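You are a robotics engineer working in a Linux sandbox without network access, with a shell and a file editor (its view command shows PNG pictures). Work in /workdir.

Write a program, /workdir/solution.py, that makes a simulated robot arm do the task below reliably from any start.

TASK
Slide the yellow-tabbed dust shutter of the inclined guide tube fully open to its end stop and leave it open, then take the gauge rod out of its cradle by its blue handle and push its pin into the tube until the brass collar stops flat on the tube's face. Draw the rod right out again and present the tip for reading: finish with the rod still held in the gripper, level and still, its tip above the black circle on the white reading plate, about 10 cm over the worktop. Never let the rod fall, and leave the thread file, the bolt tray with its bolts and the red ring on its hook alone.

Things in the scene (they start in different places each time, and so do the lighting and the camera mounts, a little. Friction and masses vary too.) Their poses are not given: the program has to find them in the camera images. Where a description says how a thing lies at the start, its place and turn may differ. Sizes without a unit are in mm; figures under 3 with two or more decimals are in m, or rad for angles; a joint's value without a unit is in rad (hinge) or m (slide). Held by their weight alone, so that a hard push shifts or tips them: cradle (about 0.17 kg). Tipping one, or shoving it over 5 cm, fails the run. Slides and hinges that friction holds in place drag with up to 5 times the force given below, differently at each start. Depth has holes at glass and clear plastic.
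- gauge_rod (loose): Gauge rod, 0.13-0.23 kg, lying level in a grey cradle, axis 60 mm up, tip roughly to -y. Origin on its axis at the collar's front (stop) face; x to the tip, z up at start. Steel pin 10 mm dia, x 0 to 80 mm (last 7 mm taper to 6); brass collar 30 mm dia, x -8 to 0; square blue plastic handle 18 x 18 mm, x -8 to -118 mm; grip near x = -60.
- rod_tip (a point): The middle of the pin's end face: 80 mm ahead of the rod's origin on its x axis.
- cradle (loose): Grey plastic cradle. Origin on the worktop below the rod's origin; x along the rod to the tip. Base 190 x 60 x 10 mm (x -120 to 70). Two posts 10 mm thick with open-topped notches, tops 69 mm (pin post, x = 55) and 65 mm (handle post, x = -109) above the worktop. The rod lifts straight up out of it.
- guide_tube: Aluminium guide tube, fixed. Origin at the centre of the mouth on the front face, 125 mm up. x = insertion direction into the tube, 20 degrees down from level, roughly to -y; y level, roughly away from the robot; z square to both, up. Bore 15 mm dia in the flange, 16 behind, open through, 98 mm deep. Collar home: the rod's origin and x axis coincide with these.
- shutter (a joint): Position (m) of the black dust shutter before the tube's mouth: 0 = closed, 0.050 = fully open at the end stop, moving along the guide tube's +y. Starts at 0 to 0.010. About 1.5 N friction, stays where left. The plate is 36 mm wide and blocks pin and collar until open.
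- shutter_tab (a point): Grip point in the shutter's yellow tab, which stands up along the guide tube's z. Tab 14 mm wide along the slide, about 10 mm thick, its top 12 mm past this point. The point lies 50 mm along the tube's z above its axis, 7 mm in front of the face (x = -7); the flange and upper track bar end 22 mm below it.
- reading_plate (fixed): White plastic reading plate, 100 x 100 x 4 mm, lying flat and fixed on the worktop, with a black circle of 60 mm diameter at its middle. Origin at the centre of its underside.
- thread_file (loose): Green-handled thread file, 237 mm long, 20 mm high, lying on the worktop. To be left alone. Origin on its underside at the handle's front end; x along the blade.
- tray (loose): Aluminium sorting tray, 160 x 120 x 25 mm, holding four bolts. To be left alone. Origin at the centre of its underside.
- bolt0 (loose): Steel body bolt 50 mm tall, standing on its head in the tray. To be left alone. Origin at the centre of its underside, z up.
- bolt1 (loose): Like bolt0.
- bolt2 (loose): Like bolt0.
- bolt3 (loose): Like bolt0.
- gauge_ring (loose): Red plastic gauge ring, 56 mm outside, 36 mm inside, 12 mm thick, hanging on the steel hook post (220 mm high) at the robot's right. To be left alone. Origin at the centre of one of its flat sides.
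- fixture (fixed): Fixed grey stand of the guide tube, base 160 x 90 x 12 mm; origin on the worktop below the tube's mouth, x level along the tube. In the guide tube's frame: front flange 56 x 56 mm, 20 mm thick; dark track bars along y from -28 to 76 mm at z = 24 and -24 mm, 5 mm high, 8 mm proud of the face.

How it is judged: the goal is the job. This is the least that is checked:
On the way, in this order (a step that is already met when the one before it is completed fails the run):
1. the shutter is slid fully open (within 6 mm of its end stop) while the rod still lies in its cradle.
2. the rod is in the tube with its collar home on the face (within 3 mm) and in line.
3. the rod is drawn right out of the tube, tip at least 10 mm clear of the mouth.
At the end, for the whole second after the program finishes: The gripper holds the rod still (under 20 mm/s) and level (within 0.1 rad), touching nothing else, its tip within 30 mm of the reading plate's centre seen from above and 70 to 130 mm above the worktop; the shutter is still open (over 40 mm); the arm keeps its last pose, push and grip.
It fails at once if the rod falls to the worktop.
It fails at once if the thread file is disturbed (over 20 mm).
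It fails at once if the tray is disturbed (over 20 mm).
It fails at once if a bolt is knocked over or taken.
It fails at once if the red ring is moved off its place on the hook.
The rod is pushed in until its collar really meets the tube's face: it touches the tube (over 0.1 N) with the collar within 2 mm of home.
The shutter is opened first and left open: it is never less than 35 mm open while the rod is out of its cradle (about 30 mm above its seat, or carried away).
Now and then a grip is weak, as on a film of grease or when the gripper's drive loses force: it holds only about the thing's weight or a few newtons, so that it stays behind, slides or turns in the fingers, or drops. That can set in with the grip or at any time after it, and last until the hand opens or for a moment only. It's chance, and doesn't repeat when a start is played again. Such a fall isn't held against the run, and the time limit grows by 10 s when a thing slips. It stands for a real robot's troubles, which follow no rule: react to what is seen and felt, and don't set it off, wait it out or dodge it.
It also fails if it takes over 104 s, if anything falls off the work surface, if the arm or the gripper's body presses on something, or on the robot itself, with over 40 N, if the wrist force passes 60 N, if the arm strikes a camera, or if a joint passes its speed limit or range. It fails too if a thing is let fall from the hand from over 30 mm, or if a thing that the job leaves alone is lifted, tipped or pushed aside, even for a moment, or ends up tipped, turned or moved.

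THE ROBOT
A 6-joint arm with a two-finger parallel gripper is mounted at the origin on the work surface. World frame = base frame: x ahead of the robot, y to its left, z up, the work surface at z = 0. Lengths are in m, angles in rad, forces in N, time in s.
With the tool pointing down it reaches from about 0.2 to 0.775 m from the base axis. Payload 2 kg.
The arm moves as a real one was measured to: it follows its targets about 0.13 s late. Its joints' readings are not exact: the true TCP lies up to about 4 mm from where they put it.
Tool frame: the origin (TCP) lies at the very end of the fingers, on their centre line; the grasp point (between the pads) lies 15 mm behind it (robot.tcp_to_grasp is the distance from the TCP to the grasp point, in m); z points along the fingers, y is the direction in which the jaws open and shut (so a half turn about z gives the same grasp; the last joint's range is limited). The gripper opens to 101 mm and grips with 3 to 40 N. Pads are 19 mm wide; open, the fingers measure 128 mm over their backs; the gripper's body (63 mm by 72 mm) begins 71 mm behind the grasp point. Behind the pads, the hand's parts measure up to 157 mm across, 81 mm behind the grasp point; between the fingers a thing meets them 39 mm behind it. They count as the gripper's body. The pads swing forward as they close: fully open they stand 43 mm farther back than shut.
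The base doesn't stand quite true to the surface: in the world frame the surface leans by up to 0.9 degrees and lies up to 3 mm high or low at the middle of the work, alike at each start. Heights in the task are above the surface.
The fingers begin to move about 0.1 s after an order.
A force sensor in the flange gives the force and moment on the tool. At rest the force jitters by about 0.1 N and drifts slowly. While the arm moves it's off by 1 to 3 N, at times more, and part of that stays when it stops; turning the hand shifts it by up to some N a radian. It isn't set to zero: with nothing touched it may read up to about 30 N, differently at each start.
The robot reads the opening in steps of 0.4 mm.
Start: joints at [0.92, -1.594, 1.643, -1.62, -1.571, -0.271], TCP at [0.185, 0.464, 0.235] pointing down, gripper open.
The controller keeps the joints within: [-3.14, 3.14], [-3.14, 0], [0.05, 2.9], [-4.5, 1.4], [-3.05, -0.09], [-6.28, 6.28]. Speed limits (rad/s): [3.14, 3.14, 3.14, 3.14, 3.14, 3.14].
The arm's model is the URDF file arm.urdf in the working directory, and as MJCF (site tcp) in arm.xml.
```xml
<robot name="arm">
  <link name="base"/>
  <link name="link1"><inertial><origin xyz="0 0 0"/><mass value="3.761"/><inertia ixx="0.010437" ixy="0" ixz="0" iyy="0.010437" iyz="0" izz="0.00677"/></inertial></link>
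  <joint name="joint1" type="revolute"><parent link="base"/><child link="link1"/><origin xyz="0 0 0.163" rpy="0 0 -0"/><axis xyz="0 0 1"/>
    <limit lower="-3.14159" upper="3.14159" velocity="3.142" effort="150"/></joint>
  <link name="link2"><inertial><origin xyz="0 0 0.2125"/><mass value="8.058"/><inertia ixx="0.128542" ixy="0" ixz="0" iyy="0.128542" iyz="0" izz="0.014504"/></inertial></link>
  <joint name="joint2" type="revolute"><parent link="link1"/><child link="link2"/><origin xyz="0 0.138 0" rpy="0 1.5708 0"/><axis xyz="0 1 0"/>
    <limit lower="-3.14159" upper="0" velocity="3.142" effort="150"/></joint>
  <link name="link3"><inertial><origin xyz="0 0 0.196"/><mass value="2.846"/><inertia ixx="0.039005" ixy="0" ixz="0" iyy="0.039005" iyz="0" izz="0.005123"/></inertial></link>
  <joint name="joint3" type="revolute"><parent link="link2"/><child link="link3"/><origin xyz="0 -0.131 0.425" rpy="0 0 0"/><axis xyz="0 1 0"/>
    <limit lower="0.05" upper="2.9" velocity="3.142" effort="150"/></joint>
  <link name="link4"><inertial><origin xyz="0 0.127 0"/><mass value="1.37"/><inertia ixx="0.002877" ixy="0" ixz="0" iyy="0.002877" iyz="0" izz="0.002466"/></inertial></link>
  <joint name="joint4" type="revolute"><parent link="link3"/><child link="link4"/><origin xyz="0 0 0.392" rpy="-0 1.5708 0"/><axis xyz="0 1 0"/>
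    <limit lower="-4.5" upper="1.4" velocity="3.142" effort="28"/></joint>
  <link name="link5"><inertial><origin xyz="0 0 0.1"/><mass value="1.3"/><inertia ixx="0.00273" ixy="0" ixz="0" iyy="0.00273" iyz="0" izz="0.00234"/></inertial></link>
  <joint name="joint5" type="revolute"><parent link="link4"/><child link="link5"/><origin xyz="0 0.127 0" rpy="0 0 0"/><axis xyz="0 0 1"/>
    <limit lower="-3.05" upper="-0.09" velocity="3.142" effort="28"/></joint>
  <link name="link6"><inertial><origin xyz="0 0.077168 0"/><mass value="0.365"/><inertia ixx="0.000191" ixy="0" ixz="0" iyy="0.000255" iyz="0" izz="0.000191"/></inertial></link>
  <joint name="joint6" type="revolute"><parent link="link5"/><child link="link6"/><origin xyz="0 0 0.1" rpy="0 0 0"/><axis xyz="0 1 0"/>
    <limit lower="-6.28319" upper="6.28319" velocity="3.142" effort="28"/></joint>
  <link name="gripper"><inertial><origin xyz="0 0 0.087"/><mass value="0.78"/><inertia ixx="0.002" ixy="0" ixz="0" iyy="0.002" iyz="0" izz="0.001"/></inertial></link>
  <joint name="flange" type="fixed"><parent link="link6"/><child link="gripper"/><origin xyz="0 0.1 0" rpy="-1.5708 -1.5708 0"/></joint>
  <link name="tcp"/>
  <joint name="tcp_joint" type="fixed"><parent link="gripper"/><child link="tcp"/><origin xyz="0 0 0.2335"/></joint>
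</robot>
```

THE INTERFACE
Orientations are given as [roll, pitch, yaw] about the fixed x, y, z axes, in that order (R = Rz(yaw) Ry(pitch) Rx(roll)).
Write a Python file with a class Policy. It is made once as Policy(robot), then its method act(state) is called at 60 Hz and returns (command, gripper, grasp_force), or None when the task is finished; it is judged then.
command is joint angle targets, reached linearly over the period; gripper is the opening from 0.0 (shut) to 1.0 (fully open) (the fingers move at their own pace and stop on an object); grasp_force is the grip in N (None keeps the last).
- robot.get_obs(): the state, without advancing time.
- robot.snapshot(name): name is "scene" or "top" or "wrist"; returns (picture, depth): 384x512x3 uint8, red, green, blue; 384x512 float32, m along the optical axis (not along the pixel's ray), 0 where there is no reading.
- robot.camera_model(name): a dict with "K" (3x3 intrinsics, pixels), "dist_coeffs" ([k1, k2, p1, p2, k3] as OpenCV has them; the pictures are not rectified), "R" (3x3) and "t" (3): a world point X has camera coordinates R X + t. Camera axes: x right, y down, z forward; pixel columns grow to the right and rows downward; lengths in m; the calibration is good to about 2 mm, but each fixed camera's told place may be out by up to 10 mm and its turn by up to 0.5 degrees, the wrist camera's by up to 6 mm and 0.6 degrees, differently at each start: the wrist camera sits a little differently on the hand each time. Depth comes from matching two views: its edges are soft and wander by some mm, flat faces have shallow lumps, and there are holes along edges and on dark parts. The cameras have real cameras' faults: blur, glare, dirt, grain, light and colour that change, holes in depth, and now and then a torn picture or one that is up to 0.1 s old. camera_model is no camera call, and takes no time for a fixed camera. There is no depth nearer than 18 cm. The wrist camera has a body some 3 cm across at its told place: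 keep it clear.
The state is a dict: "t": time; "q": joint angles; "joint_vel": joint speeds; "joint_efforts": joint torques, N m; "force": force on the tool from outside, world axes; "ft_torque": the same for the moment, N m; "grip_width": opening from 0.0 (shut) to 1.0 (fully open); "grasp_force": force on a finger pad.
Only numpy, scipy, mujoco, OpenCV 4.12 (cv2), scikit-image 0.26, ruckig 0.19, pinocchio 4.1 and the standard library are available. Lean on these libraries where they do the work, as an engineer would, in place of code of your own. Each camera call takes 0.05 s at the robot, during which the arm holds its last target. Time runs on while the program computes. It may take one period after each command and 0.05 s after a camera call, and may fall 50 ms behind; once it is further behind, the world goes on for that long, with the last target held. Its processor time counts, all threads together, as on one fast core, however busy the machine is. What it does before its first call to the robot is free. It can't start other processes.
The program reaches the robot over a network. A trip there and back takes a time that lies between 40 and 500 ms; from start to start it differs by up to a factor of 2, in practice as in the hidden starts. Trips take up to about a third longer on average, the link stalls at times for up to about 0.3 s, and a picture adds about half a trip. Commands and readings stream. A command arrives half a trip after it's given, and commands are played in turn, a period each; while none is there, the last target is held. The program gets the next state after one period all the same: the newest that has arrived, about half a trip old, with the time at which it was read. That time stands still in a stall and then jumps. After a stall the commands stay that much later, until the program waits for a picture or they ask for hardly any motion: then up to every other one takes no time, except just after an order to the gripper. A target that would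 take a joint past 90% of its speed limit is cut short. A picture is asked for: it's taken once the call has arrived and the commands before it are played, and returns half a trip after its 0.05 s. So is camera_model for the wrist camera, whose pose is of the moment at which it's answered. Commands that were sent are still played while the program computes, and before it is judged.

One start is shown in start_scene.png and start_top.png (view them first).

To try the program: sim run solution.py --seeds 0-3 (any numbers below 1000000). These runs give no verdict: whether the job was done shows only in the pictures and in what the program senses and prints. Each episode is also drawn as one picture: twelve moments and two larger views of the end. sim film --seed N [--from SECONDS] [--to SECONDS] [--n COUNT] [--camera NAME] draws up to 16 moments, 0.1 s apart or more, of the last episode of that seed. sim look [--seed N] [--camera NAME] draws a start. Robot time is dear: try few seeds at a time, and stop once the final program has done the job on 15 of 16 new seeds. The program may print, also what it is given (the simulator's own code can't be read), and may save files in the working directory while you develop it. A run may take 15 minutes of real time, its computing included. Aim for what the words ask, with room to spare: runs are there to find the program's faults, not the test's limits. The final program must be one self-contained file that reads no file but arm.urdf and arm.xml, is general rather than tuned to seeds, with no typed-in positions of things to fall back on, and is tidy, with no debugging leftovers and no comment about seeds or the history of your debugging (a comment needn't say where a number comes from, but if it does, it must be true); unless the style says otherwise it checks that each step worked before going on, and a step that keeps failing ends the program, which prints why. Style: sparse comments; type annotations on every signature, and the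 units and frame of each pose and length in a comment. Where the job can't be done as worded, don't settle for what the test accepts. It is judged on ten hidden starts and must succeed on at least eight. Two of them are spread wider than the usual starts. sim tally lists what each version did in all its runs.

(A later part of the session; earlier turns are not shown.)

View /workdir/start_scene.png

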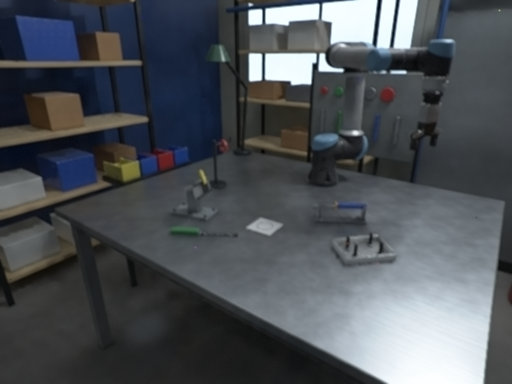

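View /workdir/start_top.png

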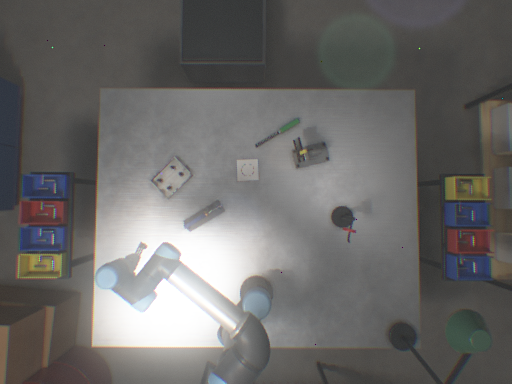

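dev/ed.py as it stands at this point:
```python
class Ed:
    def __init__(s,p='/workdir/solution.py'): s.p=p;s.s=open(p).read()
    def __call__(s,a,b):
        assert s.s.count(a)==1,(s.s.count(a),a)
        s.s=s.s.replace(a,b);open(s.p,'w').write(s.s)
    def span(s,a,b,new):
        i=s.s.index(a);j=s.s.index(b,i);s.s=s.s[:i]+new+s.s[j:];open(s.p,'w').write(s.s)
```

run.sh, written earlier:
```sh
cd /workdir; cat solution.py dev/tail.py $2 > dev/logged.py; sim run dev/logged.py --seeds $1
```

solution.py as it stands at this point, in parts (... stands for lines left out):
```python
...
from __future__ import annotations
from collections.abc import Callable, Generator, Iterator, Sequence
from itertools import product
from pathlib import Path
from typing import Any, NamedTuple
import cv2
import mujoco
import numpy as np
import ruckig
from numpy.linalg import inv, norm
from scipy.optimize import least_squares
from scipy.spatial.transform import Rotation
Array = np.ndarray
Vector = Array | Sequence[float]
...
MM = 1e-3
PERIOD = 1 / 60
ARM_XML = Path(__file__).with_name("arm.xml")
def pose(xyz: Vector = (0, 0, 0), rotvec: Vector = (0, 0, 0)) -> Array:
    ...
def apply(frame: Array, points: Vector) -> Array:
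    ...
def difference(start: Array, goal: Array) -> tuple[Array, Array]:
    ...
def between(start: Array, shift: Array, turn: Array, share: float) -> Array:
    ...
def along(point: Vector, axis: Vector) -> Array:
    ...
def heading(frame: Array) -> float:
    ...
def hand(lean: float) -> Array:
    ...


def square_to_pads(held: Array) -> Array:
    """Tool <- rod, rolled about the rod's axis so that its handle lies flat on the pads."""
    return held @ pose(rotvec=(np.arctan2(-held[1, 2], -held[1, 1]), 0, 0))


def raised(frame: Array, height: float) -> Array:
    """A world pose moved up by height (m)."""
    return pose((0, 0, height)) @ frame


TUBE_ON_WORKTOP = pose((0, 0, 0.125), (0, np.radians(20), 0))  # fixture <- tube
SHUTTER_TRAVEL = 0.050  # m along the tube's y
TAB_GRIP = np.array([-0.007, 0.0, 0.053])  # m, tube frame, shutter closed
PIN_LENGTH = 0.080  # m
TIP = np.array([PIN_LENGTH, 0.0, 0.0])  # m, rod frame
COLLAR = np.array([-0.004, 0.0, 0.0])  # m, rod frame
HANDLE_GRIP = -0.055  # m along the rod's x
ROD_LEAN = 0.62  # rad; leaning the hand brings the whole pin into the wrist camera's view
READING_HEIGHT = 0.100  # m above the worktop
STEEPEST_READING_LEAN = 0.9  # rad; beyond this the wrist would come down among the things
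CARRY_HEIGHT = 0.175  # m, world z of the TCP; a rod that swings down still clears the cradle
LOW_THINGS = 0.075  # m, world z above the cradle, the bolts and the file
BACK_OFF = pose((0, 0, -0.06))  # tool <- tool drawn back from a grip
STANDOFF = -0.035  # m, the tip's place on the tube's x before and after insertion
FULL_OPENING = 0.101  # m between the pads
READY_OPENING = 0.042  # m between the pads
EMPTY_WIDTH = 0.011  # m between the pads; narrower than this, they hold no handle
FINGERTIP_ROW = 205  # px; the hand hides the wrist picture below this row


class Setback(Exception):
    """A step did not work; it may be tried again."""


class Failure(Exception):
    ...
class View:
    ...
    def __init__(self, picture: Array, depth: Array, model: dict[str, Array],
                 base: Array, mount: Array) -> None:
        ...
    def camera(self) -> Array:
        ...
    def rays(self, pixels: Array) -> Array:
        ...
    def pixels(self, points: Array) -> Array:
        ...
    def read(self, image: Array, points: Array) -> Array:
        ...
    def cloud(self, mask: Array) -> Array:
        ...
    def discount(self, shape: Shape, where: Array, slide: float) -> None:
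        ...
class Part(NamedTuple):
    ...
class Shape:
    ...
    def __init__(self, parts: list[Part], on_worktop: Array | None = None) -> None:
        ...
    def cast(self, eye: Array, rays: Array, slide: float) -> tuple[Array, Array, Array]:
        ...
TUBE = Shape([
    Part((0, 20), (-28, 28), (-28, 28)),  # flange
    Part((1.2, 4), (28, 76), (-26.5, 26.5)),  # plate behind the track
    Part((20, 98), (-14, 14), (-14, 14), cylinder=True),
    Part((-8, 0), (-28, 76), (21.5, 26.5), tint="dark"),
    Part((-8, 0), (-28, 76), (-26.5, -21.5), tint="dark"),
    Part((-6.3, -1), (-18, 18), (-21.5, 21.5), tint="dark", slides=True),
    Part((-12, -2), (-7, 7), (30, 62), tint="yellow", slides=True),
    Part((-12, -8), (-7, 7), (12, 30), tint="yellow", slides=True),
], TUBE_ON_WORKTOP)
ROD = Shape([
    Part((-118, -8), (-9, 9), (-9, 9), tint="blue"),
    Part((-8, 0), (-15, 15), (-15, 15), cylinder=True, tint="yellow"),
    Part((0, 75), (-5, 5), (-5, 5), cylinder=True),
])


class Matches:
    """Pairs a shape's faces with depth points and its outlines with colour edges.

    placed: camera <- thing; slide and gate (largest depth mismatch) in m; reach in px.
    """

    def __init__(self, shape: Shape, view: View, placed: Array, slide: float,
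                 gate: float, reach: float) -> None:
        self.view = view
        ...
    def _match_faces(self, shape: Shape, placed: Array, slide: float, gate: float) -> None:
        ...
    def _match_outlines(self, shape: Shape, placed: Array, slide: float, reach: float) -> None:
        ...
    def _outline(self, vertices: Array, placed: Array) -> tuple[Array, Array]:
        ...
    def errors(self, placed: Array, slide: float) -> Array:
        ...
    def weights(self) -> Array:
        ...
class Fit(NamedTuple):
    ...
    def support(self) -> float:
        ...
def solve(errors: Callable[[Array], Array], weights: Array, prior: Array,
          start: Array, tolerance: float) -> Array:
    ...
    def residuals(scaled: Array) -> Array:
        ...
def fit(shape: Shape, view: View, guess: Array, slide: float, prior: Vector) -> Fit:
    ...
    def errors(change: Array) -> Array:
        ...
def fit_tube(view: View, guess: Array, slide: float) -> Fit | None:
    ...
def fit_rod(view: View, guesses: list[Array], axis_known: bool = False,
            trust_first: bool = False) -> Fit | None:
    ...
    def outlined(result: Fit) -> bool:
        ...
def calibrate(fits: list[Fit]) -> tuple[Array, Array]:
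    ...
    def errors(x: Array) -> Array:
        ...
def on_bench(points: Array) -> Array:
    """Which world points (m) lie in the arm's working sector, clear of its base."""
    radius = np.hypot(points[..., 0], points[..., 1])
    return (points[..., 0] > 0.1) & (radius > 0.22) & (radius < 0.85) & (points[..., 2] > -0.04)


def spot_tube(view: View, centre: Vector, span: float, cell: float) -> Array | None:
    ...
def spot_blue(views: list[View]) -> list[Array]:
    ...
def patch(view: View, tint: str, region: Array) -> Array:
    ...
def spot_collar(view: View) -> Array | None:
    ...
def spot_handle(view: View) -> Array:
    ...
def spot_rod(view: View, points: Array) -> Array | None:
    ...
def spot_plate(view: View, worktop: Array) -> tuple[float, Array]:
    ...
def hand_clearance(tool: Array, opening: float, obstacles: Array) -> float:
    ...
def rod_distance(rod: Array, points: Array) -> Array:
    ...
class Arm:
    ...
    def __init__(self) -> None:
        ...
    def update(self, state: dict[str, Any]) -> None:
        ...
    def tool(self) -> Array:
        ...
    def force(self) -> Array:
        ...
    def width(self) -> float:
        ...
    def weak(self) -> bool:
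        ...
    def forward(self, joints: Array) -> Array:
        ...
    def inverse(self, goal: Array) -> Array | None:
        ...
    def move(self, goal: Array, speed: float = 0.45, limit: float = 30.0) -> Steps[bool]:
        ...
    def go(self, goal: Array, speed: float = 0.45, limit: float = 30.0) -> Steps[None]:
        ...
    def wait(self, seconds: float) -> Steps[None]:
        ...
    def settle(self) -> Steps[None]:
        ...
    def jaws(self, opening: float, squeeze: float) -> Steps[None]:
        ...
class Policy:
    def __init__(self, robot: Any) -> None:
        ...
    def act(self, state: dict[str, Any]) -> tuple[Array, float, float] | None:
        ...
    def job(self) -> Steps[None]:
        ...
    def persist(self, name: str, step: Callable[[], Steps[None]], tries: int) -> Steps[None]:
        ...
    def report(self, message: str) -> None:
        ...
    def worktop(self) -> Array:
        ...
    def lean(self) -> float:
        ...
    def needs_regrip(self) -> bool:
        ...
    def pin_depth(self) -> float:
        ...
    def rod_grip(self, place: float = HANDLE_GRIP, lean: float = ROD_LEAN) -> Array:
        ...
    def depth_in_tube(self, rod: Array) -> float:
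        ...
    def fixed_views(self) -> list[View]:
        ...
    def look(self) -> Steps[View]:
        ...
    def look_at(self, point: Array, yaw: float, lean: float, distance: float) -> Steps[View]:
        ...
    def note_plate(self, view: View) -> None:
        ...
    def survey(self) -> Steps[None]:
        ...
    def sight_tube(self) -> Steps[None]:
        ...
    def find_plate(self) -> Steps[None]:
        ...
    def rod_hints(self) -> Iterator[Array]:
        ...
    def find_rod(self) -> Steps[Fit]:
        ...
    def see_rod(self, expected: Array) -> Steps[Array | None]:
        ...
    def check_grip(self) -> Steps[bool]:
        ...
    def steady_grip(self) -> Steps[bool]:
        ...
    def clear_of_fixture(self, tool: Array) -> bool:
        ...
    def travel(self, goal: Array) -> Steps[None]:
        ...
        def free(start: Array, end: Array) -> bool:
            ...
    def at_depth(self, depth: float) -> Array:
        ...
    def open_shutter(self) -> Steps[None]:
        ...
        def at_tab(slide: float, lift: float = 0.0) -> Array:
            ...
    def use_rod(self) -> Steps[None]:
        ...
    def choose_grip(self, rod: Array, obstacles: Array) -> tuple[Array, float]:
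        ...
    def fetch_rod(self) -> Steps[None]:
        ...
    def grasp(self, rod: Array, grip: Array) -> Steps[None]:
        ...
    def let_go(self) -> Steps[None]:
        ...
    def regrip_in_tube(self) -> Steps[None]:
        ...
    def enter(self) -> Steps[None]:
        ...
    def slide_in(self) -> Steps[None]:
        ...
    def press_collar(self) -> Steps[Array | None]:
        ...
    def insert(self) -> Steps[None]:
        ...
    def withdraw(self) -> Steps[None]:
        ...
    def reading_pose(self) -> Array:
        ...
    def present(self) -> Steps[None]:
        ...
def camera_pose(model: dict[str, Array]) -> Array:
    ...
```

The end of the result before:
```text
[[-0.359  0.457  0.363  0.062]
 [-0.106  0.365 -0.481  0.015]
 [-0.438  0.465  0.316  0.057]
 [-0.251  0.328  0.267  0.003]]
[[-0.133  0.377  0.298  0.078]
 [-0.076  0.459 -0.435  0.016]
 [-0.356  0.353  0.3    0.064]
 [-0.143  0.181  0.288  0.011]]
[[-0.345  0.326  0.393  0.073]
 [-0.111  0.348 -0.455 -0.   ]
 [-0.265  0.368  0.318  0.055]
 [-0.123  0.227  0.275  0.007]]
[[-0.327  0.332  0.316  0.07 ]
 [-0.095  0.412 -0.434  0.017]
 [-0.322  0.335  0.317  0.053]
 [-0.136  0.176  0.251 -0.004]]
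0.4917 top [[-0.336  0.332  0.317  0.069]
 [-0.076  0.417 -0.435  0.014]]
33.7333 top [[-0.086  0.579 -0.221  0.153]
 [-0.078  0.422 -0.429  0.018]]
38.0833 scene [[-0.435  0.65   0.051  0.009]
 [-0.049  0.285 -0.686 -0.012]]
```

```bash
cd /workdir; sed -n '/^class Arm/,$p' solution.py; awk 'length>100{print FILENAME": "FNR": "length}' solution.py; wc -l solution.py; python -m pyflakes solution.py
```

```text
class Arm:
    """Straight-line tool motion and the gripper. Poses are world <- tool."""

    def __init__(self) -> None:
        self.model = mujoco.MjModel.from_xml_path(str(ARM_XML))
        self.data = mujoco.MjData(self.model)
        self.state: dict[str, Any] = {}
        self.target = np.zeros(6)  # rad
        self.opening = FULL_OPENING  # m, as ordered
        self.squeeze = 20.0  # N
        self.loaded = False
        self.forces: list[Array] = []  # N, world, the latest few readings

    def update(self, state: dict[str, Any]) -> None:
        if not self.state:
            self.target = np.array(state["q"])
        self.state = state
        self.forces = [*self.forces[-3:], np.array(state["force"])]

    @property
    def tool(self) -> Array:
        return self.forward(self.target)

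    @property
    def force(self) -> Array:
        return np.mean(self.forces, axis=0)

    @property
    def width(self) -> float:
        """Measured opening (m)."""
        return self.state["grip_width"] * FULL_OPENING

    @property
    def weak(self) -> bool:
        """Whether the pads press far less than ordered."""
        return self.state["grasp_force"] < 0.3 * self.squeeze

    def forward(self, joints: Array) -> Array:
        self.data.qpos[:] = joints
        mujoco.mj_kinematics(self.model, self.data)
        out = pose(self.data.site_xpos[0])
        out[:3, :3] = self.data.site_xmat[0].reshape(3, 3)
        return out

    def inverse(self, goal: Array) -> Array | None:
        """Joints (rad) near the present target for a pose, or None if it is out of reach."""
        joints, jacobian = self.target.copy(), np.zeros((6, 6))
        for _ in range(60):
            error = np.concatenate(difference(self.forward(joints), goal))
            if abs(error).max() < 1e-6:
                low, high = self.model.jnt_range.T
                margin = np.array([0.1, 0.1, 0.25, 0.1, 0.15, 0.1])
                return joints if ((joints > low + margin) & (joints < high - margin)).all() else None
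            mujoco.mj_comPos(self.model, self.data)
            mujoco.mj_jacSite(self.model, self.data, jacobian[:3], jacobian[3:], 0)
            step = np.linalg.solve(jacobian.T @ jacobian + 1e-6 * np.eye(6), jacobian.T @ error)
            joints += step * min(1.0, 0.3 / abs(step).max())
        return None

    def move(self, goal: Array, speed: float = 0.45, limit: float = 30.0) -> Steps[bool]:
        """Go to goal at up to speed (m/s); False if the force changed by limit (N) on the way."""
        if self.inverse(goal) is None:
            raise Setback("the pose is out of reach")
        start, bias = self.tool, self.force
        shift, turn = difference(start, goal)
        length, angle = max(norm(shift), 1e-4), max(norm(turn), 1e-4)
        pace = 0.6 if self.loaded else 1.0
        request, profile = ruckig.InputParameter(1), ruckig.Trajectory(1)
        request.current_position, request.target_position = [0.0], [1.0]
        request.max_velocity = [min(speed / length, pace * 1.7 / angle)]
        request.max_acceleration = [pace * min(1.2 / length, 4.5 / angle)]
        request.max_jerk = [pace * min(8.0 / length, 30.0 / angle)]
        ruckig.Ruckig(1).calculate(request, profile)
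        for time in np.arange(PERIOD, profile.duration + PERIOD, PERIOD):
            joints = self.inverse(between(start, shift, turn, profile.at_time(time)[0][0]))
            if joints is None:
                raise Setback("the path leaves the arm's reach")
            step = joints - self.target
            parts = int(abs(step).max() / (2.4 * PERIOD)) + 1
            for _ in range(parts):
                self.target = self.target + step / parts
                yield from self.wait(PERIOD)
            if norm(self.force - bias) > limit:
                return False
        return True

    def go(self, goal: Array, speed: float = 0.45, limit: float = 30.0) -> Steps[None]:
        """A move that must meet nothing; if it does, retreat to where that was first felt."""
        start = self.tool
        if not (yield from self.move(goal, speed, limit)):
            felt = self.forward(self.state["q"])
            shift, turn = difference(felt, start)
            yield from self.move(between(felt, shift, turn, 0.01 / max(norm(shift), 0.01)),
                                 0.1, np.inf)
            raise Setback("the hand met something")

    def wait(self, seconds: float) -> Steps[None]:
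        for _ in range(round(seconds / PERIOD)):
            yield
            if self.loaded and self.width < EMPTY_WIDTH:
                raise Setback("the rod has left the fingers")

    def settle(self) -> Steps[None]:
        """Wait until the readings show the arm at rest on its target."""
        calm = 0
        for _ in range(90):
            yield from self.wait(PERIOD)
            there = abs(self.state["q"] - self.target).max() < 0.004
            calm = calm + 1 if there and abs(self.state["joint_vel"]).max() < 0.012 else 0
            if calm >= 4:
                return

    def jaws(self, opening: float, squeeze: float) -> Steps[None]:
        """Order an opening (m) and a force (N) and wait for the fingers to stop."""
        self.opening, self.squeeze, self.loaded = opening, squeeze, False
        start = since = self.state["t"]
        width = self.width
        while self.state["t"] < max(start + 0.7, since + 0.2) and self.state["t"] < start + 3:
            yield
            if abs(self.width - width) > 0.0005:
                width, since = self.width, self.state["t"]


# ---------------------------------------------------------------- the job


class Policy:
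    def __init__(self, robot: Any) -> None:
        self.robot = robot
        self.arm = Arm()
        self.pads = pose((0, 0, -robot.tcp_to_grasp))  # tool <- grasp point
        self.wrist: dict[str, Array] = {}
        self.mount = np.eye(4)  # tool <- wrist camera
        self.tube = np.eye(4)  # world <- tube
        self.usual_tube = np.eye(4)  # world <- tube, as measured for the usual grip
        self.slide = 0.005  # m, shutter position
        self.rod_place: Array | None = None  # m, world, where to look for the rod first
        self.held: Array | None = None  # tool <- rod
        self.sighted_lean = np.inf  # rad, the grip for which the tube was last measured
        self.slipped = False
        self.gauged = False
        self.plate = np.zeros(3)  # m, world
        self.plate_score = 0.0
        self.steps = self.job()

    def act(self, state: dict[str, Any]) -> tuple[Array, float, float] | None:
        self.arm.update(state)
        try:
            next(self.steps)
        except StopIteration:
            return None
        except (Failure, Setback) as reason:
            print(f"Stopped: {reason}")
            return None
        return self.arm.target, self.arm.opening / FULL_OPENING, self.arm.squeeze

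    def job(self) -> Steps[None]:
        yield from self.persist("finding the tube", self.survey, 3)
        yield from self.persist("opening the shutter", self.open_shutter, 4)
        yield from self.persist("gauging and presenting", self.use_rod, 7)
        print("Done: the tube is gauged and the tip is presented.")

    def persist(self, name: str, step: Callable[[], Steps[None]], tries: int) -> Steps[None]:
        for _ in range(tries):
            try:
                return (yield from step())
            except Setback as reason:
                self.report(f"{name}: {reason}")
        raise Failure(f"{name} failed {tries} times")

    def report(self, message: str) -> None:
        print(f"{self.arm.state['t']:.1f} s: {message}")

    @property
    def worktop(self) -> Array:
        """World <- worktop, with its origin under the tube's mouth."""
        return self.tube @ inv(TUBE_ON_WORKTOP)

    @property
    def lean(self) -> float:
        """How far (rad) the hand leans towards the held rod's tip, or will for the usual grip."""
        return ROD_LEAN if self.held is None else float(np.arctan2(*self.held[2::-2, 0]))

    @property
    def needs_regrip(self) -> bool:
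        return self.lean > STEEPEST_READING_LEAN or self.arm.weak

    @property
    def pin_depth(self) -> float:
        """depth_in_tube (m) of the held rod."""
        return self.depth_in_tube(self.arm.tool @ self.held)

    def rod_grip(self, place: float = HANDLE_GRIP, lean: float = ROD_LEAN) -> Array:
        """Rod <- tool for a grip at place (m along the rod's x) with the hand leaning (rad)."""
        return pose((place, 0, 0)) @ hand(lean) @ inv(self.pads)

    def depth_in_tube(self, rod: Array) -> float:
        """How far (m) the tip of the rod at a world pose is in the bore; -1 if off its line."""
        tip = apply(inv(self.tube) @ rod, TIP)
        return tip[0] if norm(tip[1:]) < 0.012 and rod[:3, 0] @ self.tube[:3, 0] > 0.9 else -1.0

    # ---- looking

    def fixed_views(self) -> list[View]:
        models = {name: self.robot.camera_model(name) for name in ("top", "scene")}
        return [View(*self.robot.snapshot(name), model, camera_pose(model), np.eye(4))
                for name, model in models.items()]

    def look(self) -> Steps[View]:
        yield from self.arm.settle()
        picture, depth = self.robot.snapshot("wrist")
        tool = self.arm.forward(self.robot.get_obs()["q"])
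        return View(picture, depth, self.wrist, tool, self.mount)

    def look_at(self, point: Array, yaw: float, lean: float, distance: float) -> Steps[View]:
        """Look at a world point from a distance (m), with the hand at a yaw and a lean (rad)."""
        tool = pose(rotvec=(0, 0, yaw)) @ hand(lean)
        above_fingers = apply(self.mount, (0, -0.24 * distance, 0.97 * distance))
        tool[:3, 3] = point - apply(tool, above_fingers)
        for _ in range(8):
            if self.arm.inverse(tool) is not None:
                break
            tool[:2, 3] *= 0.95
        yield from self.travel(tool)
        return (yield from self.look())

    def note_plate(self, view: View) -> None:
        score, centre = spot_plate(view, self.worktop)
        if score > self.plate_score:
            self.plate_score, self.plate = score, centre

    def survey(self) -> Steps[None]:
        """Find the tube, and calibrate the wrist camera's mount on it from three sides."""
        if not self.wrist:
            self.wrist = self.robot.camera_model("wrist")
            self.mount = inv(self.arm.tool) @ camera_pose(self.wrist)
        overviews = self.fixed_views()
        for overview in overviews:
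            if (rough := spot_tube(overview, (0.45, 0.0), 0.55, 0.005)) is not None:
                break
        else:
            raise Setback("no guide tube is seen from the fixed cameras")
        self.tube, self.rod_place = rough, next(iter(spot_blue(overviews)), None)
        fits = []
        for turn, lean in ((3.0, -0.2), (1.5, 0.0), (0.0, 0.6)):
            view = yield from self.look_at(self.tube[:3, 3], heading(self.tube) + turn, lean, 0.33)
            for retake in (False, True):
                if retake:
                    view = yield from self.look()
                rough = spot_tube(view, self.tube[:2, 3], 0.16, 0.003)
                if rough is not None and (result := fit_tube(view, rough, self.slide)):
                    fits.append(result)
                    self.tube, self.slide = result.pose, result.slide
                    break
        if len(fits) < 2:
            raise Setback("the wrist camera does not make out the guide tube")
        self.tube, self.mount = calibrate(fits)
        for result in fits:
            result.matches.view.mount = self.mount
            self.note_plate(result.matches.view)

    def sight_tube(self) -> Steps[None]:
        """Measure tube and shutter with the hand turned as for insertion, so its errors cancel."""
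        grip = self.rod_grip() if self.held is None else inv(self.held)
        # The tip's place (m, tube frame) that shows the whole tube above the fingers.
        tip = np.array([np.interp(self.lean, (0.65, 0.7), (0.005, STANDOFF)), -0.025,
                        np.interp(self.lean, (0.7, 1.25), (0.07, 0.0))])
        yield from self.travel(self.tube @ pose(tip - TIP) @ grip)
        for _ in range(3):
            view = yield from self.look()
            slides = np.arange(0, SHUTTER_TRAVEL + MM / 2, MM)
            tab = TAB_GRIP + np.array([[(-0.005, s + y, z - 0.03) for y, z in
                                        product((-0.006, 0, 0.006), (0, 0.01))] for s in slides])
            slide = slides[view.read(view.tints["yellow"], apply(self.tube, tab)).sum(1).argmax()]
            if result := fit_tube(view, self.tube, slide):
                self.tube, self.slide, self.sighted_lean = result.pose, result.slide, self.lean
                return
        raise Setback("the guide tube is not recognised")

    def find_plate(self) -> Steps[None]:
        for bearing in (0.2, -0.4, 0.8):
            if self.plate_score > 0.6:
                return
            point = apply(pose(rotvec=(0, 0, bearing)), (0.55, 0, 0))
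            self.note_plate((yield from self.look_at(point, heading(self.tube), 0.2, 0.55)))
        if self.plate_score <= 0.6:
            raise Failure("the reading plate is not found")

    def rod_hints(self) -> Iterator[Array]:
        """World points (m) worth searching for the rod."""
        if self.rod_place is not None:
            yield self.rod_place
        yield from spot_blue(self.fixed_views())

    def find_rod(self) -> Steps[Fit]:
        for point in self.rod_hints():
            for _ in range(2):
                distance = max(0.44 - point[2], 0.33)  # keeps the fingers above the hook post
                view = yield from self.look_at(point, heading(self.tube), 0.25, distance)
                self.note_plate(view)
                view.discount(TUBE, self.tube, self.slide)
                handle = spot_handle(view)
                if len(handle) < 80:
                    break
                point = handle.mean(0)
                if (rough := spot_rod(view, handle)) is None:
                    continue
                rolls = [rough @ pose(rotvec=(roll, 0, 0)) for roll in (0.0, 0.4, -0.4, 0.78)]
                if result := fit_rod(view, rolls):
                    self.rod_place = point
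                    return result
        raise Setback("the rod is not found")

    def see_rod(self, expected: Array) -> Steps[Array | None]:
        """Tool <- rod, seen from here; it may have slid or swung from its expected world pose."""
        pin_hidden = self.held is not None and self.depth_in_tube(expected) > 0.03
        for last_try in (False, True):
            view = yield from self.look()
            if norm(expected[:3, 3] - self.tube[:3, 3]) < 0.2:
                view.discount(TUBE, self.tube, self.slide)
            guesses, collar = [expected], spot_collar(view)
            if collar is not None and norm(collar - apply(expected, COLLAR)) > 0.004:
                x, _, z = apply(inv(expected), collar) - (HANDLE_GRIP, 0, 0)
                for swing in (0.0, np.arctan2(-z, x)):
                    guess = expected @ pose(rotvec=(0, swing, 0))
                    guesses.append(pose(collar - apply(guess, COLLAR)) @ guess)
            if result := fit_rod(view, guesses, pin_hidden, trust_first=last_try):
                return inv(view.base) @ result.pose
        return None

    def check_grip(self) -> Steps[bool]:
        """Measure the rod in the hand; True if it has stayed put since the last time."""
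        before = self.held
        seen = yield from self.see_rod(self.arm.tool @ before)
        if seen is None:
            raise Setback("the rod is not seen in the fingers")
        self.held = square_to_pads(seen)
        moved = max(norm(apply(self.held, p) - apply(before, p)) for p in (TIP, (0, 0, 0)))
        self.slipped |= bool(moved > 0.004 or self.arm.weak)
        return bool(moved <= 0.004)

    def steady_grip(self) -> Steps[bool]:
        """Like check_grip, but if the rod has moved, also see that it has come to rest."""
        if (yield from self.check_grip()):
            return True
        self.report("the rod has shifted in the fingers")
        if not (yield from self.check_grip()):
            raise Setback("the rod keeps sliding in the fingers")
        return False

    # ---- moving

    def clear_of_fixture(self, tool: Array) -> bool:
        grid = np.mgrid[-0.012:0.1:0.016, -0.028:0.077:0.013, -0.112:0.063:0.014].reshape(3, -1).T
        x, y, z = grid.T
        solid = ((z < 0.029) & ((y < 0.029) | ((x < 0.01) & (z > -0.03)))) | (
            (x < 0) & (z > 0) & (abs(y - self.slide) < 0.01))
        points = apply(self.tube, grid[solid])
        if self.held is not None and rod_distance(tool @ self.held, points).min() < 0.015:
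            return False
        return hand_clearance(tool, self.arm.opening, points) > 0.012

    def travel(self, goal: Array) -> Steps[None]:
        """Take the hand to a world pose, rising as far as needed to pass over things."""
        def free(start: Array, end: Array) -> bool:
            shift, turn = difference(start, end)
            tools = [between(start, shift, turn, share) for share in np.linspace(0.05, 0.95, 15)]
            lowest = min(tool[2, 3] if self.held is None
                         else min(tool[2, 3], apply(tool @ self.held, TIP)[2]) for tool in tools)
            return lowest > LOW_THINGS and all(map(self.clear_of_fixture, tools))

        for height in (0.0, 0.15, 0.21, 0.27, 0.33):  # m, world z
            above = [raised(end, max(height - end[2, 3], 0)) for end in (self.arm.tool, goal)]
            if free(*above):
                break
        for waypoint in (*above, goal):
            if abs(waypoint - self.arm.tool).max() > 1e-4:
                yield from self.arm.go(waypoint)

    def at_depth(self, depth: float) -> Array:
        """World <- tool that puts the held rod's tip depth (m) into the bore, on its axis."""
        return self.tube @ pose((depth - PIN_LENGTH, 0, 0)) @ inv(self.held)

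    # ---- shutter

    def open_shutter(self) -> Steps[None]:
        arm = self.arm

        def at_tab(slide: float, lift: float = 0.0) -> Array:
            """World <- tool at the tab for a shutter position (m), lifted (m) along the tube's z."""
            return self.tube @ pose(TAB_GRIP + (0, slide, lift)) @ hand(0.0) @ inv(self.pads)

        start = self.slide + 0.0005
        arm.opening = READY_OPENING
        yield from self.travel(at_tab(start, 0.055))
        yield from arm.go(at_tab(start), 0.06, 12.0)
        yield from arm.jaws(0.0, 15.0)
        gripped = 0.009 < arm.width < 0.018
        if gripped:
            yield from arm.move(at_tab(max(start, SHUTTER_TRAVEL - 0.003)), 0.035, 22.0)
            yield from arm.settle()
            yield from arm.move(at_tab(SHUTTER_TRAVEL + 0.003), 0.003, 6.0)
        yield from arm.jaws(0.030, 15.0)
        yield from arm.go(arm.tool @ pose((0, 0, -0.055)), 0.2)
        arm.opening = READY_OPENING
        yield from self.sight_tube()
        self.usual_tube = self.tube
        if self.slide < SHUTTER_TRAVEL - 0.002:
            raise Setback(f"the shutter is only {self.slide / MM:.0f} mm open")

    # ---- rod

    def use_rod(self) -> Steps[None]:
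        """Take up the job with the rod from wherever it stands."""
        arm = self.arm
        if self.held is not None and arm.width < EMPTY_WIDTH:
            lost = arm.forward(arm.state["q"])[:3, 3]
            self.rod_place = lost if self.pin_depth > 0 else np.array([*lost[:2], 0.0])
            self.held, arm.loaded = None, False
        if self.held is None:
            yield from self.fetch_rod()
        self.slipped |= self.needs_regrip
        if not self.gauged or self.needs_regrip or self.pin_depth > 0:
            yield from self.insert()
            yield from self.withdraw()
        yield from self.present()

    def choose_grip(self, rod: Array, obstacles: Array) -> tuple[Array, float]:
        """Rod <- tool and an opening (m) that keep the hand off the worktop and world points."""
        best: tuple[float, Array, float] | None = None
        # Off the worktop only the fingertips get a hold, so grip nearer the centre of mass.
        lying = apply(inv(self.worktop), rod[:3, 3])[2] < 0.03
        places = (-0.036, HANDLE_GRIP, -0.075) if lying else (HANDLE_GRIP, -0.04, -0.075)
        for lean, place, opening in product((ROD_LEAN, 0.45, 0.25), places, (READY_OPENING, 0.03)):
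            tool = rod @ self.rod_grip(place, lean)
            lowest = apply(inv(self.worktop) @ tool, [(-0.01, 0, 0), (0.01, 0, 0)])[:, 2].min()
            tool = raised(tool, max(0.003 - lowest, 0))
            if self.arm.inverse(tool) is None or norm(apply(tool, (0, 0, -0.3))[:2]) < 0.22:
                continue
            room = min(hand_clearance(tool @ pose((0, 0, -back)), opening, obstacles)
                       for back in (0, 0.03, 0.06))
            if best is None or room > best[0]:
                best = room, inv(rod) @ tool, opening
            if room > 0.006:
                break
        if best is None or best[0] < 0.001:
            raise Setback("there is no room to grip the rod")
        return best[1:]

    def fetch_rod(self) -> Steps[None]:
        """Find the rod, in its cradle or wherever a slip has left it, and take it."""
        arm = self.arm
        if arm.tool[2, 3] < 0.2:
            yield from arm.go(raised(arm.tool, 0.06), 0.2)
        arm.opening = 0.06
        found = yield from self.find_rod()
        yield from self.find_plate()
        rod = along(found.pose[:3, 3], found.pose[:3, 0])
        view = found.matches.view
        points = view.cloud(view.valid & (view.points[..., 2] > 0.23))[::3]  # beyond the fingers
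        obstacles = points[(apply(inv(self.worktop), points)[:, 2] > 0.008)
                           & (rod_distance(rod, points) > 0.02)
                           & (norm(points - rod[:3, 3], axis=1) < 0.3)]
        grip, arm.opening = self.choose_grip(rod, obstacles)
        ready = rod @ grip @ BACK_OFF
        yield from self.travel(ready)
        for _ in range(2):
            yield from self.grasp(found.pose, grip)
            if self.pin_depth > 0:
                return
            rest = arm.tool
            yield from arm.go(raised(rest, 0.012), 0.05)
            yield from self.check_grip()
            if not self.slipped:
                yield from arm.go(raised(rest, max(CARRY_HEIGHT - rest[2, 3], 0.03)), 0.25)
                return
            self.report("the rod does not come up with the hand; setting it down")
            yield from arm.move(rest, 0.03, 10.0)
            yield from self.let_go()
            yield from arm.go(ready, 0.2)
        raise Setback("the rod cannot be lifted")

    def grasp(self, rod: Array, grip: Array) -> Steps[None]:
        """Sight the rod near its world pose once more and close on it with grip (rod <- tool)."""
        arm = self.arm
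        seen = yield from self.see_rod(rod)
        if seen is None:
            raise Setback("the rod is not where it was seen")
        rod = arm.tool @ seen
        rod = along(rod[:3, 3], rod[:3, 0])
        yield from arm.go(rod @ grip @ pose((0, 0, -0.008)), 0.08, 12.0)
        yield from arm.go(rod @ grip, 0.015, 12.0)
        yield from arm.jaws(0.0, 40.0)
        if not 0.014 < arm.width < 0.021:
            yield from self.let_go()
            raise Setback("the fingers did not close on the handle")
        self.held, self.slipped, arm.loaded = inv(grip), False, True
        seen = yield from self.see_rod(arm.tool @ self.held)
        if seen is not None:
            self.held = square_to_pads(seen)

    def let_go(self) -> Steps[None]:
        self.held = None
        yield from self.arm.jaws(READY_OPENING, 20.0)

    def regrip_in_tube(self) -> Steps[None]:
        """Renew a slipping grip while the tube carries the rod."""
        arm = self.arm
        rod = arm.tool @ self.held
        self.rod_place = rod[:3, 3]
        yield from self.let_go()
        yield from arm.go(arm.tool @ pose((0, 0, -0.025)), 0.2)
        yield from arm.go(rod @ self.rod_grip() @ BACK_OFF, 0.2)
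        self.tube, self.sighted_lean = self.usual_tube, ROD_LEAN
        yield from self.grasp(rod, self.rod_grip())

    def enter(self) -> Steps[None]:
        """Line the rod up before the mouth and ease its tip in."""
        arm = self.arm
        for _ in range(4):
            if abs(self.lean - self.sighted_lean) > 0.2:
                yield from self.sight_tube()
            yield from self.travel(self.at_depth(STANDOFF))
            if (yield from self.steady_grip()):
                break
        else:
            raise Setback("the rod does not stay in line with the tube")
        if self.slide < SHUTTER_TRAVEL - 0.01:
            raise Failure("the shutter has been knocked shut")
        eased_in = ((yield from arm.move(self.at_depth(-0.004), 0.06, 8.0))
                    and (yield from arm.move(self.at_depth(0.014), 0.009, 6.0)))
        clear = self.at_depth(STANDOFF)
        if eased_in:
            yield from self.check_grip()
        if not eased_in or self.pin_depth < 0.006:
            yield from arm.move(clear, 0.1, np.inf)
            self.sighted_lean = np.inf
            raise Setback("the tip did not enter the mouth")

    def slide_in(self) -> Steps[None]:
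        """Bring the collar to just short of the face."""
        arm = self.arm
        if not (yield from arm.move(self.at_depth(PIN_LENGTH - 0.004), 0.03, 12.0)):
            yield from arm.move(self.at_depth(STANDOFF), 0.05, np.inf)
            self.sighted_lean = np.inf
            raise Setback("the pin binds in the bore")

    def press_collar(self) -> Steps[Array | None]:
        """Creep on until the face pushes back: the world <- tool there, or None if it does not."""
        arm = self.arm
        yield from arm.settle()
        bias = arm.force
        yield from arm.move(self.at_depth(PIN_LENGTH + 0.004), 0.003, 6.0)
        yield from arm.wait(0.5)
        push = (bias - arm.force) @ self.tube[:3, 0]
        return arm.forward(arm.state["q"]) if push > 4.0 else None

    def insert(self) -> Steps[None]:
        """Seat the collar and come half way out again with a grip that has been seen to hold."""
        if self.pin_depth < 0.006:
            yield from self.enter()
        for _ in range(4):
            yield from self.slide_in()
            if self.slipped:
                yield from self.regrip_in_tube()
                yield from self.slide_in()
            stop = None if self.gauged else (yield from self.press_collar())
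            yield from self.arm.go(self.at_depth(0.048), 0.06, 35.0)
            if (yield from self.check_grip()) and stop is not None:
                self.gauged = abs(self.depth_in_tube(stop @ self.held) - PIN_LENGTH) < 0.0025
            if self.gauged and not self.slipped:
                return
            self.report("the grip gives way" if self.slipped else "the collar was not felt home")
        raise Setback("the collar cannot be seated")

    def withdraw(self) -> Steps[None]:
        yield from self.arm.go(self.at_depth(STANDOFF), 0.1)
        yield from self.steady_grip()
        if self.pin_depth > -0.015:
            raise Setback("the rod is not clear of the tube")

    def reading_pose(self) -> Array:
        """World <- tool with the rod level and its tip over the circle."""
        for turn in (0.0, 0.4, -0.4, 0.8, -0.8, 1.3, -1.3):
            tip = pose(self.plate + (0, 0, READING_HEIGHT), (0, 0, heading(self.tube) + turn))
            tool = tip @ pose(-TIP) @ inv(self.held)
            if self.clear_of_fixture(tool) and self.arm.inverse(tool) is not None:
                return tool
        raise Setback("there is no room to present the rod")

    def present(self) -> Steps[None]:
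        for _ in range(3):
            if self.needs_regrip:
                raise Setback("the grip is not fit for presenting the rod")
            yield from self.travel(self.reading_pose())
            if (yield from self.steady_grip()) and not self.needs_regrip:
                return
        raise Setback("the rod does not stay level")


def camera_pose(model: dict[str, Array]) -> Array:
    """World <- camera from a camera model."""
    return inv(np.vstack([np.c_[model["R"], model["t"]], (0, 0, 0, 1)]))
solution.py: 605: 101
solution.py: 942: 101
1155 solution.py
```

```bash
cd /workdir/dev; python - <<'E'
from ed import Ed
rep=Ed()
rep('''

def camera_pose(model: dict[str, Array]) -> Array:
    """World <- camera from a camera model."""
    return inv(np.vstack([np.c_[model["R"], model["t"]], (0, 0, 0, 1)]))
''','')
rep('''def raised(frame''','''def camera_pose(model: dict[str, Array]) -> Array:
    """World <- camera from a camera model."""
    return inv(np.vstack([np.c_[model["R"], model["t"]], (0, 0, 0, 1)]))


def raised(frame''')
rep.span('''    def clear_of_fixture''','''        if self.held is not None and rod_distance''','''    def clear_of_fixture(self, tool: Array) -> bool:
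        """Whether the hand at a world pose, and the rod in it, keep off the fixture."""
        points = apply(self.tube, FIXTURE_POINTS)
''')
rep('''

class Matches:''','''FIXTURE_POINTS = MM * np.vstack([grid.reshape(3, -1).T for grid in (  # m, tube frame
    np.mgrid[0:98:7j, -28:28:5j, -112:28:11j],  # flange, tube and stand
    np.mgrid[-8:4:2j, -28:76:9j, -27:27:5j],  # track
    np.mgrid[-12:-2:2j, -7:57:6j, 28:62:4j],  # tab, over its whole travel
)])


class Matches:''')
rep('''        if eased_in:
            yield from self.check_grip()
        if not eased_in or self.pin_depth < 0.006:
''','''        seen = (yield from self.see_rod(arm.tool @ self.held)) if eased_in else None
        if seen is not None:
            self.note_grip(seen)
        if seen is None or self.pin_depth < 0.006:
''')
rep.span('''    def check_grip''','''    def steady_grip''','''    def note_grip(self, seen: Array) -> bool:
        """Take in a new tool <- rod; True if the rod has stayed put since the last one."""
        before, self.held = self.held, square_to_pads(seen)
        moved = max(norm(apply(self.held, p) - apply(before, p)) for p in (TIP, COLLAR))
        self.slipped |= bool(moved > 0.004 or self.arm.weak)
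        return bool(moved <= 0.004)

    def check_grip(self) -> Steps[bool]:
        seen = yield from self.see_rod(self.arm.tool @ self.held)
        if seen is None:
            raise Setback("the rod is not seen in the fingers")
        return self.note_grip(seen)

''')
rep('''                margin = np.array([0.1, 0.1, 0.25, 0.1, 0.15, 0.1])
                return joints if ((joints > low + margin) & (joints < high - margin)).all() else None
''','''                spare = np.minimum(joints - low, high - joints)
                return joints if (spare > (0.1, 0.1, 0.25, 0.1, 0.15, 0.1)).all() else None
''')
rep('''for a shutter position (m), lifted (m) along the tube's z."""''','''for a shutter position (m), lifted (m) off it."""''')
rep('''    def tool(self) -> Array:
''','''    def tool(self) -> Array:
        """World <- tool, as ordered."""
''')
rep('''    def force(self) -> Array:
''','''    def force(self) -> Array:
        """Smoothed force on the tool (N, world), with the sensor's offset in it."""
''')
rep('''    def forward(self, joints: Array) -> Array:
''','''    def forward(self, joints: Array) -> Array:
        """World <- tool for joint angles (rad)."""
''')
rep('''if it does, retreat to where that was first felt."""''','''if it does, back off from where that was felt."""''')
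rep('''        def free(start: Array, end: Array) -> bool:
''','''        def free(start: Array, end: Array) -> bool:
            """Whether the straight way between two world <- tool poses is clear."""
''')
rep("spot_tube(overview, (0.45, 0.0), 0.55, 0.005)","spot_tube(overview, (REACH / 2, 0.0), 0.7 * REACH, 0.005)")
rep("(radius < 0.85)","(radius < REACH)")
rep('''FULL_OPENING =''','''REACH = 0.85  # m from the base axis; things are looked for within this
FULL_OPENING =''')
rep('''    def find_plate(self) -> Steps[None]:
        for bearing in (0.2, -0.4, 0.8):
            if self.plate_score > 0.6:
                return
''','''    def find_plate(self) -> Steps[None]:
        """Sweep the worktop if none of the pictures so far has shown the whole circle."""
        for bearing in (0.2, -0.4, 0.8):  # rad about the base
            if self.plate_score > PLATE_MATCH:
                return
''')
rep("if self.plate_score <= 0.6:","if self.plate_score <= PLATE_MATCH:")
rep('''FINGERTIP_ROW =''','''PLATE_MATCH = 0.58  # least correlation with the circle that counts as the reading plate
FINGERTIP_ROW =''')
rep('''            tab = TAB_GRIP + np.array([[(-0.005, s + y, z - 0.03) for y, z in
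                                        product((-0.006, 0, 0.006), (0, 0.01))] for s in slides])
''','''            tab = np.array([[(-0.012, s + y, z) for y in (-0.006, 0, 0.006) for z in (0.023, 0.033)]
                            for s in slides])  # m, tube frame, on the tab's front
''')
rep('''        ready = rod @ grip @ BACK_OFF
''','''        ready = rod @ grip @ BACK_OFF
''')
rep('''        for turn, lean in ((3.0, -0.2), (1.5, 0.0), (0.0, 0.6)):
''','''        for turn, lean in ((3.0, -0.2), (1.5, 0.0), (0.0, 0.6)):  # rad
''')
E
cat >> tail.py <<'E'
    def note_plate(s,v):
        super().note_plate(v)
E
bash run.sh 10-15
```

```text
seed 10: ran (47.99 s, 1.61 s of it while the program computed)
  peaks (forces smoothed over 0.04 s; joint_speed as a share of its limit): {'wrist_N': 20.76, 'joint_speed': 0.7}
  printed:
    tag 20126
    9.1 tube [ 550.31 -221.59  121.54    0.64   20.84  -99.31] 5.2 mount [  90.27   27.73 -174.92] plate 0.84
    19.4 sight [ 0.32  0.58 -0.03  0.01 -0.11  0.36] slide 49.7
    28.1 grip True [  44.93    0.33   17.7  -179.93  -35.23   -0.12] w 16.9 N 35 F [-9.57  4.88  0.01] depth -1000.0
    31.5 grip True [  44.72    0.61   17.59 -179.88  -35.13   -0.2 ] w 16.9 N 35 F [-9.94  4.38 -0.02] depth -35.3
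    41.8 grip True [  45.01    0.39   17.66 -179.65  -35.17   -0.61] w 16.9 N 35 F [-9.11  4.72  0.55] depth 48.5
    43.8 grip True [  44.72    0.49   17.59 -179.61  -35.17   -0.68] w 16.9 N 35 F [-9.52  5.44  0.07] depth -35.1
    46.1 grip True [  44.61    0.62   17.56 -179.7   -35.28   -0.52] w 16.9 N 35 F [-9.06  3.92  0.98] depth -1000.0
    Done: the tube is gauged and the tip is presented.
    46.1 end tip-plate [-0.3   0.15 99.8 ] pitch -0.002 plate [ 0.67 -0.01  0.  ] 0.84
seed 11: ran (49.52 s, 1.55 s of it while the program computed)
  peaks (forces smoothed over 0.04 s; joint_speed as a share of its limit): {'wrist_N': 19.91, 'joint_speed': 0.69}
  printed:
    tag 42439
    9.1 tube [ 536.38 -260.41  120.83    0.64   20.94 -102.9 ] 1.4 mount [  91.43   23.87 -174.91] plate 0.6
    19.6 sight [ 0.49  0.58 -0.02  0.05 -0.1   0.35] slide 49.7
    28.9 grip True [  45.17    0.25   17.42 -179.83  -35.22   -0.29] w 16.9 N 35 F [-3.41 -7.82 -8.79] depth -1000.0
    32.6 grip True [  44.87    0.15   17.21 -179.97  -35.21   -0.05] w 16.9 N 35 F [-4.74 -5.97 -7.46] depth -35.4
    43.0 grip True [  45.14    0.11   17.24 -179.84  -35.18   -0.28] w 16.9 N 35 F [-3.9  -5.41 -7.34] depth 48.3
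    45.0 grip True [  44.94   -0.15   17.2  -179.96  -35.3    -0.07] w 16.9 N 35 F [-3.48 -5.52 -7.58] depth -35.1
    47.6 grip True [  44.95    0.16   17.36 -179.8   -35.29   -0.34] w 16.9 N 35 F [-4.53 -5.99 -8.75] depth -1000.0
    Done: the tube is gauged and the tip is presented.
    47.6 end tip-plate [-0.02 -0.09 99.89] pitch 0.0 plate [0.69 0.04 0.  ] 0.6
seed 12: ran (45.31 s, 1.84 s of it while the program computed)
  peaks (forces smoothed over 0.04 s; joint_speed as a share of its limit): {'wrist_N': 19.33, 'joint_speed': 0.72}
  printed:
    tag 26911
    8.4 tube [ 476.31 -232.08  120.01    0.77   20.87  -98.42] 3.3 mount [  84.36   23.79 -169.46] plate 0.81
    18.2 sight [ 0.6   0.25  0.23 -0.02 -0.05  0.3 ] slide 49.9
    26.3 grip True [ 45.11  -0.13  17.84 179.84 -35.24   0.27] w 16.9 N 35 F [-6.24  3.62 -6.79] depth -1000.0
    29.6 grip True [ 44.77  -0.35  17.46 179.47 -35.24   0.92] w 16.9 N 35 F [-7.09  3.46 -6.89] depth -35.6
    39.6 grip True [ 44.92  -0.38  17.55 179.32 -34.97   1.19] w 16.9 N 35 F [-6.43  3.59 -6.85] depth 48.4
    41.5 grip True [ 44.79  -0.44  17.64 179.45 -35.12   0.96] w 16.9 N 35 F [-6.63  3.84 -6.8 ] depth -34.9
    43.5 grip True [ 44.73  -0.95  17.32 179.17 -35.59   1.43] w 16.9 N 35 F [-5.6  3.6 -6.4] depth -1000.0
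    Done: the tube is gauged and the tip is presented.
    43.5 end tip-plate [ 0.01  0.24 99.56] pitch -0.008 plate [ 0.54 -0.07 -0.  ] 0.81
seed 13: ran (45.25 s, 1.93 s of it while the program computed)
  peaks (forces smoothed over 0.04 s; joint_speed as a share of its limit): {'wrist_N': 19.42, 'joint_speed': 0.67}
  printed:
    tag 17442
    8.2 tube [643.78 -12.84 125.58   0.7   20.89 -96.53] 0.6 mount [  87.16   21.92 -172.18] plate 0.84
    18.4 sight [ 0.99  0.3   0.33 -0.04 -0.25  0.35] slide 50.1
    26.4 grip True [ 44.95   0.34  17.61 179.98 -34.94   0.04] w 16.9 N 35 F [-14.72   2.26  -5.25] depth -1000.0
    29.6 grip True [ 44.73  -0.11  17.79 179.54 -34.72   0.81] w 16.9 N 35 F [-13.23   3.09  -4.1 ] depth -35.0
    39.6 grip True [  45.06    0.23   17.67 -179.95  -34.41   -0.08] w 16.9 N 35 F [-12.98   3.3   -3.7 ] depth 48.2
    41.5 grip True [ 44.77  -0.16  17.68 179.4  -34.82   1.06] w 16.9 N 35 F [-12.73   3.74  -3.88] depth -35.1
    43.4 grip True [ 44.69  -0.02  17.73 179.57 -34.65   0.75] w 16.9 N 35 F [-14.01   3.37  -4.87] depth -1000.0
    Done: the tube is gauged and the tip is presented.
    43.4 end tip-plate [  0.21   0.02 100.16] pitch 0.003 plate [0.6 0.1 0. ] 0.84
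seed 14: ran (48.48 s, 1.4 s of it while the program computed)
  peaks (forces smoothed over 0.04 s; joint_speed as a share of its limit): {'wrist_N': 15.96, 'joint_speed': 0.66}
  printed:
    tag 35353
    8.4 tube [ 647.28 -208.23  122.11    1.02   20.6   -78.86] 6.3 mount [  89.5    22.37 -171.97] plate 0.85
    17.9 sight [ 0.46  0.44  0.28  0.01 -0.13  0.19] slide 50.3
    26.0 grip True [ 35.91  -0.34   5.8  179.67 -23.28   0.84] w 16.9 N 35 F [-0.93  4.48 -4.84] depth -1000.0
    29.4 sight [-0.11  0.15  0.36  0.07 -0.    0.14] slide 49.8
    32.5 grip True [ 35.8   -0.57   6.24 179.8  -22.97   0.52] w 16.9 N 35 F [-1.91  4.02 -4.68] depth -35.0
    42.2 grip True [ 35.86  -0.48   6.71 179.63 -21.64   1.01] w 16.9 N 38 F [-0.86  4.31 -4.39] depth 48.0
    44.3 grip True [ 35.88  -0.54   6.52 179.65 -21.67   0.95] w 16.9 N 38 F [-0.87  4.11 -4.44] depth -35.0
    46.7 grip True [ 35.87  -0.63   6.39 179.66 -21.7    0.91] w 16.9 N 38 F [-0.63  4.49 -4.45] depth -1000.0
    Done: the tube is gauged and the tip is presented.
    46.7 end tip-plate [  0.12   0.08 100.06] pitch -0.001 plate [ 0.53 -0.03 -0.  ] 0.85
seed 15: ran (54.28 s, 2.29 s of it while the program computed)
  peaks (forces smoothed over 0.04 s; joint_speed as a share of its limit): {'wrist_N': 48.82, 'joint_speed': 0.71}
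  printed:
    tag 9731
    8.5 tube [ 526.75 -115.71  122.93    0.52   20.9  -102.25] 5.4 mount [  84.49   28.66 -170.19] plate 0.79
    18.6 sight [ 0.72  0.22 -0.12  0.11  0.14 -0.1 ] slide 49.8
    27.4 grip False [  42.48    0.21   21.79 -179.76  -35.07   -0.41] w 16.5 N 43 F [ 3.86 -0.56  4.06] depth -1000.0
    27.4 s: the rod does not come up with the hand; setting it down
    34.3 grip True [ 45.28   0.13  18.21 179.94 -34.76   0.1 ] w 16.9 N 35 F [ 3.87 -0.84  4.34] depth -1000.0
    37.7 grip True [ 44.72  -0.07  17.69 179.75 -34.98   0.44] w 16.9 N 35 F [ 4.74 -1.38  4.17] depth -35.8
    48.0 grip True [ 45.07   0.03  17.87 179.84 -34.82   0.27] w 16.9 N 35 F [ 4.58 -1.47  3.92] depth 48.6
    50.0 grip True [ 44.71   0.03  17.82 179.91 -34.89   0.16] w 16.9 N 35 F [ 5.22 -1.63  3.89] depth -35.1
    52.4 grip True [ 45.16  -0.93  18.06 178.92 -35.01   1.88] w 16.9 N 35 F [ 4.5  -1.92  4.41] depth -1000.0
    Done: the tube is gauged and the tip is presented.
    52.4 end tip-plate [-1.1  -0.25 99.87] pitch -0.002 plate [0.68 0.11 0.  ] 0.79
seed 10 drawn, picture: /workdir/pics/film_30_10.png
seed 11 drawn, picture: /workdir/pics/film_30_11.png
seed 12 drawn, picture: /workdir/pics/film_30_12.png
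seed 13 drawn, picture: /workdir/pics/film_30_13.png
seed 14 drawn, picture: /workdir/pics/film_30_14.png
seed 15 drawn, picture: /workdir/pics/film_30_15.png
6 run
```

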